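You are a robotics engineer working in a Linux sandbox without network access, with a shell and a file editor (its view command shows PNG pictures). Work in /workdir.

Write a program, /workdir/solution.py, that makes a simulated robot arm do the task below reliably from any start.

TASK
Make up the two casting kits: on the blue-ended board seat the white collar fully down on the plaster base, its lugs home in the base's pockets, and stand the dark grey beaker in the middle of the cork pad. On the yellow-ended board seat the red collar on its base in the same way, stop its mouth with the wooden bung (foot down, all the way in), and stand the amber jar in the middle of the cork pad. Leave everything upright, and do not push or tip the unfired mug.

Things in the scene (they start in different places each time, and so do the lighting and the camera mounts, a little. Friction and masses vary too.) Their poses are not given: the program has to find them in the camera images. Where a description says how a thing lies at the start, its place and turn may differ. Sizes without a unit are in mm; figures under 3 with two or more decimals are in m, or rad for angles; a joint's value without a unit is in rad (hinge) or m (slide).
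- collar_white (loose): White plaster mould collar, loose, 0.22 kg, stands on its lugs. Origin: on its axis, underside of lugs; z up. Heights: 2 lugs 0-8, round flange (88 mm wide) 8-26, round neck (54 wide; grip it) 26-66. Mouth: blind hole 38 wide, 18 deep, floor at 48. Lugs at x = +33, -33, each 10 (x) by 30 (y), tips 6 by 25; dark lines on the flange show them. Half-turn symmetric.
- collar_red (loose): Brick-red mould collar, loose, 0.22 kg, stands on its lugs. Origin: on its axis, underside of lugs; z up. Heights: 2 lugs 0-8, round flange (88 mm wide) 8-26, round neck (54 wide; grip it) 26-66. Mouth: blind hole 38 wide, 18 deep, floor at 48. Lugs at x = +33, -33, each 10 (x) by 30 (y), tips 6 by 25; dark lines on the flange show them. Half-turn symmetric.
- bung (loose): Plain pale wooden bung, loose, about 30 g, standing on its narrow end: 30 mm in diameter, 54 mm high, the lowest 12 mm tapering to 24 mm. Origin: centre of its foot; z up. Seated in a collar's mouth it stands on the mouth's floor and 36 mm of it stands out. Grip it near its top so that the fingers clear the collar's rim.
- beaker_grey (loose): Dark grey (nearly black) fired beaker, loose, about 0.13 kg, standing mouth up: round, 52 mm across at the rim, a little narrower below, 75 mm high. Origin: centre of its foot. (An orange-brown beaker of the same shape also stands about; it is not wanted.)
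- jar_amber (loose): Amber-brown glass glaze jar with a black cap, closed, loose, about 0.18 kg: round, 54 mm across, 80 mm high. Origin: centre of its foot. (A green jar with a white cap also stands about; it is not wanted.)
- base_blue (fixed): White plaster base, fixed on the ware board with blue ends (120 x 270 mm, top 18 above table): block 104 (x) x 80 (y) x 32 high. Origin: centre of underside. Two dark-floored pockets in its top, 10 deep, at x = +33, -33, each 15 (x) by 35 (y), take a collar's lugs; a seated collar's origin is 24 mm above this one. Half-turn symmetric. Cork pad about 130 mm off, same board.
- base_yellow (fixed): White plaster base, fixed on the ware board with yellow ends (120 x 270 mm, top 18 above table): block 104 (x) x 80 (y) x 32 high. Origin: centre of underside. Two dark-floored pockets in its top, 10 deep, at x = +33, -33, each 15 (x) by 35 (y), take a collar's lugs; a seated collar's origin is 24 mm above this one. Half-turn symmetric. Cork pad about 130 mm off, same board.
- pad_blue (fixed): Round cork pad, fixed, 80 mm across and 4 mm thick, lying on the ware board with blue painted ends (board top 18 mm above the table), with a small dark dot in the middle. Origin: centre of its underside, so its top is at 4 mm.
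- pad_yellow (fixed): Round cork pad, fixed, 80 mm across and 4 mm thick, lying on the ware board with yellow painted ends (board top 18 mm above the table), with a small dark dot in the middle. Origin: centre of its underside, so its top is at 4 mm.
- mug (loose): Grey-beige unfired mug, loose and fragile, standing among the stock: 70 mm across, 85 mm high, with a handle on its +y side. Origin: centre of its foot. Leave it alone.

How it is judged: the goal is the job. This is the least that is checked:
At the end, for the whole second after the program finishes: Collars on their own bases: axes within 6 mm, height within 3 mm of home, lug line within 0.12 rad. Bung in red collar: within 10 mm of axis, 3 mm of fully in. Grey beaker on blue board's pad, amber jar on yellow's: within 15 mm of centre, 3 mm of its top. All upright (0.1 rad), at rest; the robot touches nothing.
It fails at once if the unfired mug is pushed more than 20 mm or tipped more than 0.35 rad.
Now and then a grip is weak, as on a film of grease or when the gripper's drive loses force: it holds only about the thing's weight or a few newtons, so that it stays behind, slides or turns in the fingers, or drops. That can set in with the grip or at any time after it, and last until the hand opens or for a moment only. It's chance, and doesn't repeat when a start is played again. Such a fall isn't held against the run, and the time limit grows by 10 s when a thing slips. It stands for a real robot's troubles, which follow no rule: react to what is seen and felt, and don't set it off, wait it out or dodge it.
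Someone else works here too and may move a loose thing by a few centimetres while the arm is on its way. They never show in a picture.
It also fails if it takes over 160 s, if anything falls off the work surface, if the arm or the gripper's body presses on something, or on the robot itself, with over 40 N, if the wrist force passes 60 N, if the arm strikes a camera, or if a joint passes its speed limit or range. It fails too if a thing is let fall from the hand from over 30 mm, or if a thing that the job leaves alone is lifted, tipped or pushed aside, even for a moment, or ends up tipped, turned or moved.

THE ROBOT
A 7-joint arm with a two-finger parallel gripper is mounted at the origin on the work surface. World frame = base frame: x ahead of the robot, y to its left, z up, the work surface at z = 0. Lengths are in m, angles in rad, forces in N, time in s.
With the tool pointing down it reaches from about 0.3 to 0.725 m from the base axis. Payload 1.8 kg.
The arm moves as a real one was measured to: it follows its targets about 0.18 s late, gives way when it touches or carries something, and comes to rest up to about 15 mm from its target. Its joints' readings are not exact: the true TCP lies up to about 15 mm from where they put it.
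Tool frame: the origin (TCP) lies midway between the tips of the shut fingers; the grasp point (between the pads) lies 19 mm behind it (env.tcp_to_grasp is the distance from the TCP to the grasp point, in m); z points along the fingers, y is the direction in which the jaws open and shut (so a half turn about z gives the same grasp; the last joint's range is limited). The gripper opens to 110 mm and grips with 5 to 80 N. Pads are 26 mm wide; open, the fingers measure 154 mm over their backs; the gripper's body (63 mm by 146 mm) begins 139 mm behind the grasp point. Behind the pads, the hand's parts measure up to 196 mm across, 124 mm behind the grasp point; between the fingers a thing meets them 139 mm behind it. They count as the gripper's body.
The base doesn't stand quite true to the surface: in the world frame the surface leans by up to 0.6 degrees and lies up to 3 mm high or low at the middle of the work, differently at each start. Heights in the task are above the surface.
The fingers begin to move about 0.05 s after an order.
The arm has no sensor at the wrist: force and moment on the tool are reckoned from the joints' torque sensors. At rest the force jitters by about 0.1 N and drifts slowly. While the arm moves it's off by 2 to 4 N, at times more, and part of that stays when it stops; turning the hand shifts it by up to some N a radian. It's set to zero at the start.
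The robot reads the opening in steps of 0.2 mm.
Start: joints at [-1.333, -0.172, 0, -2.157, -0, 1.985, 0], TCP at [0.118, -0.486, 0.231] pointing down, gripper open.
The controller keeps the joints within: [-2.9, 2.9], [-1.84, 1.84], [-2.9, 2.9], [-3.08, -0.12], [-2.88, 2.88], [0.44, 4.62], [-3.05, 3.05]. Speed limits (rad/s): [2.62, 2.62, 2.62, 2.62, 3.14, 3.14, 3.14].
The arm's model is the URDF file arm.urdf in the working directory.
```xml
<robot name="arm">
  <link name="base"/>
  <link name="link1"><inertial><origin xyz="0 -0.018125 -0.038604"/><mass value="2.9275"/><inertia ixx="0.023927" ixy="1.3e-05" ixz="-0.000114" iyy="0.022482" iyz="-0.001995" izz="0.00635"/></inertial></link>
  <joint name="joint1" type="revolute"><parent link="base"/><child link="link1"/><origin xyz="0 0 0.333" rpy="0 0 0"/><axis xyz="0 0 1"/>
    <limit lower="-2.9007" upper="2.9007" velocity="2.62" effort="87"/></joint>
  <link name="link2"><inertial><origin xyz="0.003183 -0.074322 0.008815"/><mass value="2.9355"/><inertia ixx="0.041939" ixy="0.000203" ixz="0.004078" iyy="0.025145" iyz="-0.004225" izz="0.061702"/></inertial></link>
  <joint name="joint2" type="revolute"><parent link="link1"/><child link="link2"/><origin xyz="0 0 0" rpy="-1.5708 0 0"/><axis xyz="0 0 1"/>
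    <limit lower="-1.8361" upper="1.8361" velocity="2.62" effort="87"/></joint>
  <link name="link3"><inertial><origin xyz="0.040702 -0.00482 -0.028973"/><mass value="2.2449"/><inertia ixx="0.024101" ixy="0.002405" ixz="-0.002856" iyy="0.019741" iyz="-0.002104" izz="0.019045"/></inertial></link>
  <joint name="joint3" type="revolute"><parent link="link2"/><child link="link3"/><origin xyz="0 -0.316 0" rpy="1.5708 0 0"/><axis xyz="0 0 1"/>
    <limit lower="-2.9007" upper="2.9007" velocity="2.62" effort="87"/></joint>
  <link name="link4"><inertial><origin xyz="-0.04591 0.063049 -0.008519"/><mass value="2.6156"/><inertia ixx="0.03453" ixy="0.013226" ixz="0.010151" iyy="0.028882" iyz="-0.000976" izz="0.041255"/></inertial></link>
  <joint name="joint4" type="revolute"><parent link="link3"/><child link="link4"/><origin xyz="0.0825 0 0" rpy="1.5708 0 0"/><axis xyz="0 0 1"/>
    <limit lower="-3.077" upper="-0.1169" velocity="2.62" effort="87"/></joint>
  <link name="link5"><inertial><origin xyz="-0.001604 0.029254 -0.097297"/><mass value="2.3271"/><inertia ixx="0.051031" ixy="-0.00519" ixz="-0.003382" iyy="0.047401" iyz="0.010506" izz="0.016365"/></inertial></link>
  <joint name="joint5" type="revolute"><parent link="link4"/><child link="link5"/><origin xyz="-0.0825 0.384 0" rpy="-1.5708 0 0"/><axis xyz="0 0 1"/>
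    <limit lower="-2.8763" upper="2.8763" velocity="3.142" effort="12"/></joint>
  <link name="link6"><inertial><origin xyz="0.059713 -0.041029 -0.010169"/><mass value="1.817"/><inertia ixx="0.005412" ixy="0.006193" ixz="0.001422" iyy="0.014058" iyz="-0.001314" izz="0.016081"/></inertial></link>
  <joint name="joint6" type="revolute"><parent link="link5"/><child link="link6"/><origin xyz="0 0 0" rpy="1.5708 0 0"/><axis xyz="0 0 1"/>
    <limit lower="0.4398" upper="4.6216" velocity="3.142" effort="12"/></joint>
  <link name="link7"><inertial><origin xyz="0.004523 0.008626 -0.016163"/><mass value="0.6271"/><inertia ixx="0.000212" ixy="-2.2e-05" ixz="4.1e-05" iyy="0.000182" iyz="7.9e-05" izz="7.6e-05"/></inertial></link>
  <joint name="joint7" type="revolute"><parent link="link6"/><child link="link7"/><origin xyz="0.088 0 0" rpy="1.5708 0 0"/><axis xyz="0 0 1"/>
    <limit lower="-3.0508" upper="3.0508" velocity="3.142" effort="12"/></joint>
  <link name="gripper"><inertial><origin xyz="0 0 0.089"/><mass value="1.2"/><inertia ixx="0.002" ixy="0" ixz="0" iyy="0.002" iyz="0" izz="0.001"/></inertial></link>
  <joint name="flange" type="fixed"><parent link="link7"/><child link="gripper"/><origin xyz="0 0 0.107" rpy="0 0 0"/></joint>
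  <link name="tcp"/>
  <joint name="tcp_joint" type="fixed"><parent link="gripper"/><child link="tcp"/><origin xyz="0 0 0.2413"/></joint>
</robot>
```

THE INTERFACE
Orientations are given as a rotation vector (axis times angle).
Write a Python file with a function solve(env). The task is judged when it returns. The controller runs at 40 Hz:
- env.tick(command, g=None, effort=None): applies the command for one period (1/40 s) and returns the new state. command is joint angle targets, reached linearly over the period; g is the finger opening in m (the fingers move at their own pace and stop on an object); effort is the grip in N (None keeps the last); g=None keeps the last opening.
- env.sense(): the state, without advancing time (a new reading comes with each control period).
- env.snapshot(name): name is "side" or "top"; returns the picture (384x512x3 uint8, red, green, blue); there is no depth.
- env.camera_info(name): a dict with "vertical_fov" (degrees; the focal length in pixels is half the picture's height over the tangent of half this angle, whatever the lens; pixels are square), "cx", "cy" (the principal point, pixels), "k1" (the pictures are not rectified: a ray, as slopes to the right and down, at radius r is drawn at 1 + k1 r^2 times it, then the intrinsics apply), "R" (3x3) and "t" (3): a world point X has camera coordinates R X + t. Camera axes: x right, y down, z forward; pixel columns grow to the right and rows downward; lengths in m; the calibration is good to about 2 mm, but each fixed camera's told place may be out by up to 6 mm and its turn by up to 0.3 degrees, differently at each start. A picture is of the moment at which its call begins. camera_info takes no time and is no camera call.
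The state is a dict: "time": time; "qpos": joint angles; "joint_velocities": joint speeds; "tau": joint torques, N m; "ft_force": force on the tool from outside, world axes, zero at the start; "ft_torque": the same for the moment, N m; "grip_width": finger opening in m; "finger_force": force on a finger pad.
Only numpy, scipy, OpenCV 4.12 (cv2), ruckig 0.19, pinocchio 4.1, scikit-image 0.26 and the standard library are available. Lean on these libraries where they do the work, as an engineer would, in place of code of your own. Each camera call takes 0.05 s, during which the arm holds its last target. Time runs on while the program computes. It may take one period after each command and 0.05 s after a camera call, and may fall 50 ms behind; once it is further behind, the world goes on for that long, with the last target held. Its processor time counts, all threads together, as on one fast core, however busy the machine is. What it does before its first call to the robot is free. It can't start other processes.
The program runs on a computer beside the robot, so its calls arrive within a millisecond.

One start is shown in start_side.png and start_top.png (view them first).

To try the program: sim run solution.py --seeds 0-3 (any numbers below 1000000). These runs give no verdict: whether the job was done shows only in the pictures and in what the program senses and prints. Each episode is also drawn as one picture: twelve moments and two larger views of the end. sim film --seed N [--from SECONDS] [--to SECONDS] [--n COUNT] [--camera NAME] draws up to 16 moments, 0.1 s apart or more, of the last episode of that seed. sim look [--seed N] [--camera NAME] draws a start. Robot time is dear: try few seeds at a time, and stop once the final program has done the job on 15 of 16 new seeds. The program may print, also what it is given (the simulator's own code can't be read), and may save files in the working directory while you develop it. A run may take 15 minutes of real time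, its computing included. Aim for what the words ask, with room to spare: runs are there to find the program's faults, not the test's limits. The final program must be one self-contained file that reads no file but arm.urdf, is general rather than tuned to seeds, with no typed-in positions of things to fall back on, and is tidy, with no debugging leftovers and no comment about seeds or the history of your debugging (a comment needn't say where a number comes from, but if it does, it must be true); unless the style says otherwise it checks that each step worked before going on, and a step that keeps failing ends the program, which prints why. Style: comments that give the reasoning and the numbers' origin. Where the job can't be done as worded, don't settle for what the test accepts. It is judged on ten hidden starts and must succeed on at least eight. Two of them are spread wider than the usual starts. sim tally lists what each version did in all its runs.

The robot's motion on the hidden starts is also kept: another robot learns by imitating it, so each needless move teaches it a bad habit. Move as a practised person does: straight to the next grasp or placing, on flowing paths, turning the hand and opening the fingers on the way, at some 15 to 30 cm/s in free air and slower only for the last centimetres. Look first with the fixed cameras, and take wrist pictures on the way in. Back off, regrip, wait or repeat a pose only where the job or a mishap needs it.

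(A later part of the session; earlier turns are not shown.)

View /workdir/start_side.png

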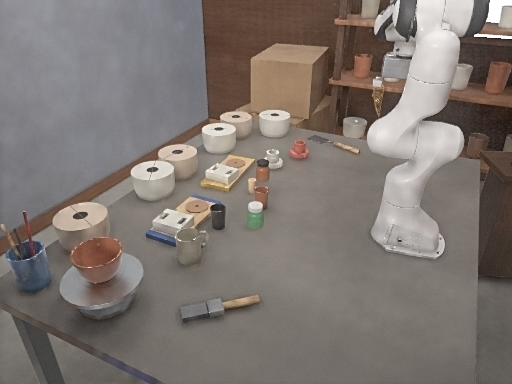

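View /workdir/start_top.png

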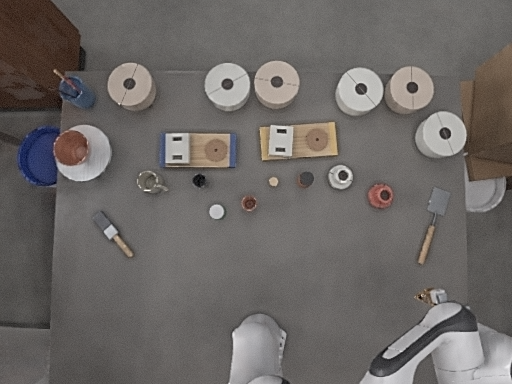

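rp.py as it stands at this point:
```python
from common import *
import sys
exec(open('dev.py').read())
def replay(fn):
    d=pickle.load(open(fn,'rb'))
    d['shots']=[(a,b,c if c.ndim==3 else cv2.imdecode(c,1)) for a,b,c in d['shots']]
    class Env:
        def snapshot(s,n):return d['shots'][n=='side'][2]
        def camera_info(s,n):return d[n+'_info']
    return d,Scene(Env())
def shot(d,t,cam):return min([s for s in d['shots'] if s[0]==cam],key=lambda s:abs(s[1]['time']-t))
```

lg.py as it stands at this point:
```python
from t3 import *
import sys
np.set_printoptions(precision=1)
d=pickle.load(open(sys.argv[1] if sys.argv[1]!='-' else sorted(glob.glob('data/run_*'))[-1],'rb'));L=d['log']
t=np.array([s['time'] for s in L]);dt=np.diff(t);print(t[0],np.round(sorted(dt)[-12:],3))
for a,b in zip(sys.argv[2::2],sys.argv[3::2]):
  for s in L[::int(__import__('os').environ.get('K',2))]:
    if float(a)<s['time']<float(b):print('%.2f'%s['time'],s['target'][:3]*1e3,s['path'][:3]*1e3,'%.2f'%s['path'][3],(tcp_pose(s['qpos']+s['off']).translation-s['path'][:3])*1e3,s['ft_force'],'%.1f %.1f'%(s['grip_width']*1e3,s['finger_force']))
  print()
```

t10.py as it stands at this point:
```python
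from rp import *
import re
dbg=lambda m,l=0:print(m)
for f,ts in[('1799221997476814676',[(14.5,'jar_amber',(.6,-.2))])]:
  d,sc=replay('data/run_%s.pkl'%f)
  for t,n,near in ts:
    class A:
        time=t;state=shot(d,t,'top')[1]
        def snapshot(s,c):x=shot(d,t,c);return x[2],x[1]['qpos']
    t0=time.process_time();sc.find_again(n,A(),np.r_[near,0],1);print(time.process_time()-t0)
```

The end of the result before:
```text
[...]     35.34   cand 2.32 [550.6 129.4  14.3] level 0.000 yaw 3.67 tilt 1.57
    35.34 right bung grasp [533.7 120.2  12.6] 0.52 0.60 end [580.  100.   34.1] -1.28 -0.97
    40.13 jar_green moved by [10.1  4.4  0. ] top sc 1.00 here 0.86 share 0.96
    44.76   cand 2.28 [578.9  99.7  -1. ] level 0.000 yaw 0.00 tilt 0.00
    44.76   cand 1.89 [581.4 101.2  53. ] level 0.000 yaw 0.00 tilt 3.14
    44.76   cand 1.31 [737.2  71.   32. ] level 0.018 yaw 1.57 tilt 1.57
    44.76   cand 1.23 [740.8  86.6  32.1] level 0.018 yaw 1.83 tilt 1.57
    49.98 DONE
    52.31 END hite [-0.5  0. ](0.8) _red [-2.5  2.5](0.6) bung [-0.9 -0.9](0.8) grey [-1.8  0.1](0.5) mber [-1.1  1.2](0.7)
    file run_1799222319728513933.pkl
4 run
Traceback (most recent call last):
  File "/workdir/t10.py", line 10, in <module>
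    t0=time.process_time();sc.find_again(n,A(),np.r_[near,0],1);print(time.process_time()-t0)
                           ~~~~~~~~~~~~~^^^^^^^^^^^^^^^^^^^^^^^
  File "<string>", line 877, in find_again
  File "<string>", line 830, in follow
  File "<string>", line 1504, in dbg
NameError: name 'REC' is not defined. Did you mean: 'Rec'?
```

```bash
cd /workdir; cat > t11.py <<'E'
from rp import *
out=[]
for f,p,L in[('1799222265747892554',(.65,.12,.05),[('top',19),('side',19)]),('1799222319728513933',(.56,.1,.03),[('top',35.3),('side',35.3),('side',37.5),('side',38.4),('side',42.3),('top',44.7)]),('1799222410796951105',(.49,.14,.03),[('top',23.2),('side',29.3),('top',30.9),('top',41.9)])]:
    d,sc=replay('data/run_%s.pkl'%f)
    for c,t in L:out.append(crop(shot(d,t,c)[2],[],sc.rig.cameras[c].project(np.array(p)),45,5))
    if f.endswith('933'):print(*[m for m in d['msgs'] if 7<float(m.split()[0])<14],sep='\n')
sheet(out,4)
E
python3 t11.py; python3 lg.py data/run_1799222319728513933.pkl 9.4 11.6; sim film --seed 60 --from 38.6 --to 39.4 --n 4
```

View /workdir/a.png

```text
7.59   held [0 0] 0.79 here 0.79 share 0.63 fit [0.4 0. ] slide [ 0.6 -0.  -1.1]
7.74 hover err [-1.   0.1 16. ] f [-0.   0.2 -1.6]
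8.17 touch gap 5.2 err [-1.6  0.9  5.2] f [-2.8 -0.6  8.6] free -3.0 slide [ 0.8  0.  -1. ] off [ 2.4  0.7  7.8 -7.8  2.4 -2.7 -0. ]
13.27 spiral 17.3 gap 2.0 landed 5.2 at [ 0.3 -1.9  2. ] f [1.4 5.9 2.9]
13.62 plan jar_amber [545.7  19.5  -0.9] yaw -1.36 open 0.088
0.7667 [0.1 0.1 0.1 0.1 0.1 0.1 0.1 0.1 0.1 0.5 0.5 1.6]
9.42 [ 626.2 -168.2   67.1] [ 627.1 -169.    67.1] -1.43 [ 1.5 -2.   1.8] [-1.8 -2.3  2.9] 51.4 40.0
9.47 [ 625.2 -167.9   67.2] [ 626.3 -168.5   67.2] -1.45 [ 1.6 -2.7  1.9] [ 0.7 -3.5  2.2] 51.4 40.0
9.52 [ 624.2 -167.7   67.3] [ 625.4 -168.1   67.3] -1.46 [ 1.8 -3.4  1.9] [-1.8 -4.1  2.2] 51.4 40.0
9.57 [ 623.2 -167.8   67.3] [ 624.5 -167.9   67.3] -1.47 [ 2.  -3.9  1.8] [-1.7 -4.5  1.9] 51.4 40.0
9.62 [ 622.3 -168.    67.3] [ 623.5 -167.9   67.3] -1.47 [ 2.2 -4.   1.8] [-0.6 -3.4  2.1] 51.4 40.0
9.67 [ 621.4 -168.5   67.3] [ 622.6 -168.1   67.3] -1.46 [ 2.4 -3.6  1.9] [ 0.9 -2.8  0.7] 51.4 40.0
9.72 [ 620.6 -169.1   67.1] [ 621.7 -168.5   67.2] -1.45 [ 3.1 -3.2  2. ] [ 1.2 -1.4  0.3] 51.4 40.0
9.77 [ 619.9 -169.8   66.9] [ 620.9 -169.    67. ] -1.43 [ 3.7 -2.6  2. ] [ 0.8 -1.3  1.4] 51.4 40.0
9.82 [ 619.3 -170.6   66.8] [ 620.2 -169.7   66.8] -1.42 [ 4.1 -1.8  2.2] [2.2 0.3 1. ] 51.4 40.0
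9.87 [ 619.  -171.6   66.6] [ 619.6 -170.5   66.7] -1.41 [ 4.4 -1.   2.4] [3.  0.4 0.3] 51.4 40.0
9.92 [ 618.7 -172.5   66.5] [ 619.2 -171.4   66.5] -1.41 [ 4.6 -0.3  2.5] [2.9 0.1 2. ] 51.4 40.0
9.97 [ 618.7 -173.5   66.4] [ 618.9 -172.3   66.4] -1.41 [4.6 0.2 2.6] [3.9 0.9 2.1] 51.4 40.0
10.02 [ 618.8 -174.5   66.4] [ 618.8 -173.3   66.4] -1.41 [4.5 0.5 2.6] [3.7 0.5 2.1] 51.4 40.0
10.07 [ 619.1 -175.5   66.4] [ 618.9 -174.3   66.4] -1.41 [4.2 0.6 2.6] [3.4 0.1 1.3] 51.4 40.0
10.12 [ 619.5 -176.4   66.3] [ 619.1 -175.2   66.3] -1.40 [3.7 0.6 2.6] [ 3.1 -0.2  1.5] 51.4 40.0
10.17 [ 620.1 -177.2   66.3] [ 619.5 -176.1   66.3] -1.40 [3.3 1.2 2.7] [3.3 1.2 1.7] 51.4 40.0
10.22 [ 620.8 -178.    66.2] [ 620.  -176.9   66.2] -1.38 [2.9 1.9 2.7] [2.  1.6 1.2] 51.4 40.0
10.27 [ 621.5 -178.6   66.1] [ 620.7 -177.7   66.2] -1.37 [2.4 2.5 2.6] [1.8 3.5 3.7] 51.4 40.0
10.32 [ 622.4 -179.1   66.2] [ 621.4 -178.3   66.2] -1.35 [1.9 3.5 2.5] [1.2 2.9 3. ] 51.4 40.0
10.37 [ 623.4 -179.4   66.4] [ 622.2 -178.8   66.3] -1.34 [1.5 4.4 2.4] [-0.6  4.6  1.5] 51.4 40.0
10.42 [ 624.3 -179.6   66.4] [ 623.1 -179.2   66.4] -1.33 [1.  5.1 2.3] [0.  5.  2.8] 51.4 40.0
10.47 [ 625.3 -179.7   66.5] [ 624.1 -179.4   66.5] -1.32 [0.3 5.6 2.2] [-2.   4.1  3.6] 51.4 40.0
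10.52 [ 626.3 -179.6   66.7] [ 625.1 -179.6   66.6] -1.32 [-0.4  5.9  2.1] [-2.4  4.2  3.2] 51.4 40.0
10.57 [ 627.3 -179.4   66.9] [ 626.  -179.5   66.8] -1.34 [-1.3  5.8  1.9] [-2.5  3.8  2.8] 51.4 40.0
10.62 [ 628.2 -179.1   66.9] [ 627.  -179.3   66.9] -1.35 [-1.7  5.5  1.8] [-1.9  3.3  0.1] 51.4 40.0
10.67 [ 629.1 -178.6   66.8] [ 627.9 -179.    66.9] -1.38 [-1.5  4.6  1.8] [-1.1  0.2  0.8] 51.4 40.0
10.72 [ 629.9 -178.    66.6] [ 628.8 -178.6   66.7] -1.41 [-1.1  3.1  1.9] [-2.1 -0.6  1.6] 51.4 40.0
10.77 [ 630.7 -177.3   66.6] [ 629.6 -178.1   66.5] -1.43 [-1.4  1.7  2.1] [-2.1 -0.2  2.2] 51.4 40.0
10.82 [ 631.3 -176.5   66.7] [ 630.4 -177.4   66.6] -1.46 [-2.1  1.7  2.1] [-3.5  1.9  1.9] 51.4 40.0
10.87 [ 631.8 -175.7   66.7] [ 631.  -176.7   66.7] -1.48 [-2.6  2.1  2.1] [-2.9  1.   0.7] 51.4 40.0
10.92 [ 632.2 -174.7   66.7] [ 631.6 -175.8   66.7] -1.50 [-3.1  2.2  2.1] [-3.1 -0.9  2. ] 51.7 40.0
10.97 [ 632.5 -173.8   66.7] [ 632.  -175.    66.7] -1.51 [-3.5  1.4  2.2] [-4.6 -0.9  2.5] 51.7 40.0
11.02 [ 632.6 -172.8   66.7] [ 632.3 -174.    66.7] -1.51 [-3.8  0.5  2.2] [-5.1 -1.5  2.7] 51.7 40.0
11.07 [ 632.7 -171.8   66.8] [ 632.5 -173.1   66.8] -1.50 [-4.  -0.4  2.1] [-5.6 -2.6  2.9] 51.7 40.0
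11.12 [ 632.6 -170.8   66.9] [ 632.5 -172.1   66.9] -1.48 [-4.  -1.3  2. ] [-5.6 -2.6  3.6] 51.7 40.0
11.17 [ 632.3 -169.8   67.1] [ 632.5 -171.1   67. ] -1.46 [-3.9 -2.2  1.8] [-4.8 -3.9  3.5] 51.7 40.0
11.22 [ 632.  -168.9   67.3] [ 632.3 -170.1   67.2] -1.44 [-3.7 -2.8  1.7] [-2.3 -1.7  0.9] 51.4 40.0
11.27 [ 631.6 -168.    67.2] [ 632.  -169.2   67.2] -1.41 [-3.  -2.9  1.7] [-2.5 -2.7 -0. ] 51.4 40.0
11.32 [ 631.  -167.2   67.1] [ 631.6 -168.3   67.1] -1.39 [-2.1 -2.8  1.8] [-2.4 -4.1  1.5] 51.4 40.0
11.37 [ 630.4 -166.4   67. ] [ 631.1 -167.4   67. ] -1.36 [-1.6 -3.6  2. ] [-3.1 -4.4  3.5] 51.4 40.0
11.42 [ 629.6 -165.7   67.1] [ 630.5 -166.7   67.1] -1.35 [-1.5 -4.8  1.9] [-2.5 -4.3  2.5] 51.4 40.0
11.47 [ 628.8 -165.1   67.2] [ 629.8 -166.    67.2] -1.34 [-1.2 -5.8  1.9] [-2.4 -4.8  1.4] 51.4 40.0
11.52 [ 627.9 -164.6   67.2] [ 629.  -165.4   67.2] -1.34 [-0.8 -6.5  2. ] [-2.3 -5.7  1.6] 51.4 40.0
11.57 [ 627.  -164.2   67.2] [ 628.1 -164.8   67.2] -1.35 [-0. -7.  2.] [-2.2 -5.3  2.3] 51.4 40.0

picture: /workdir/pics/part_1_60.png
```

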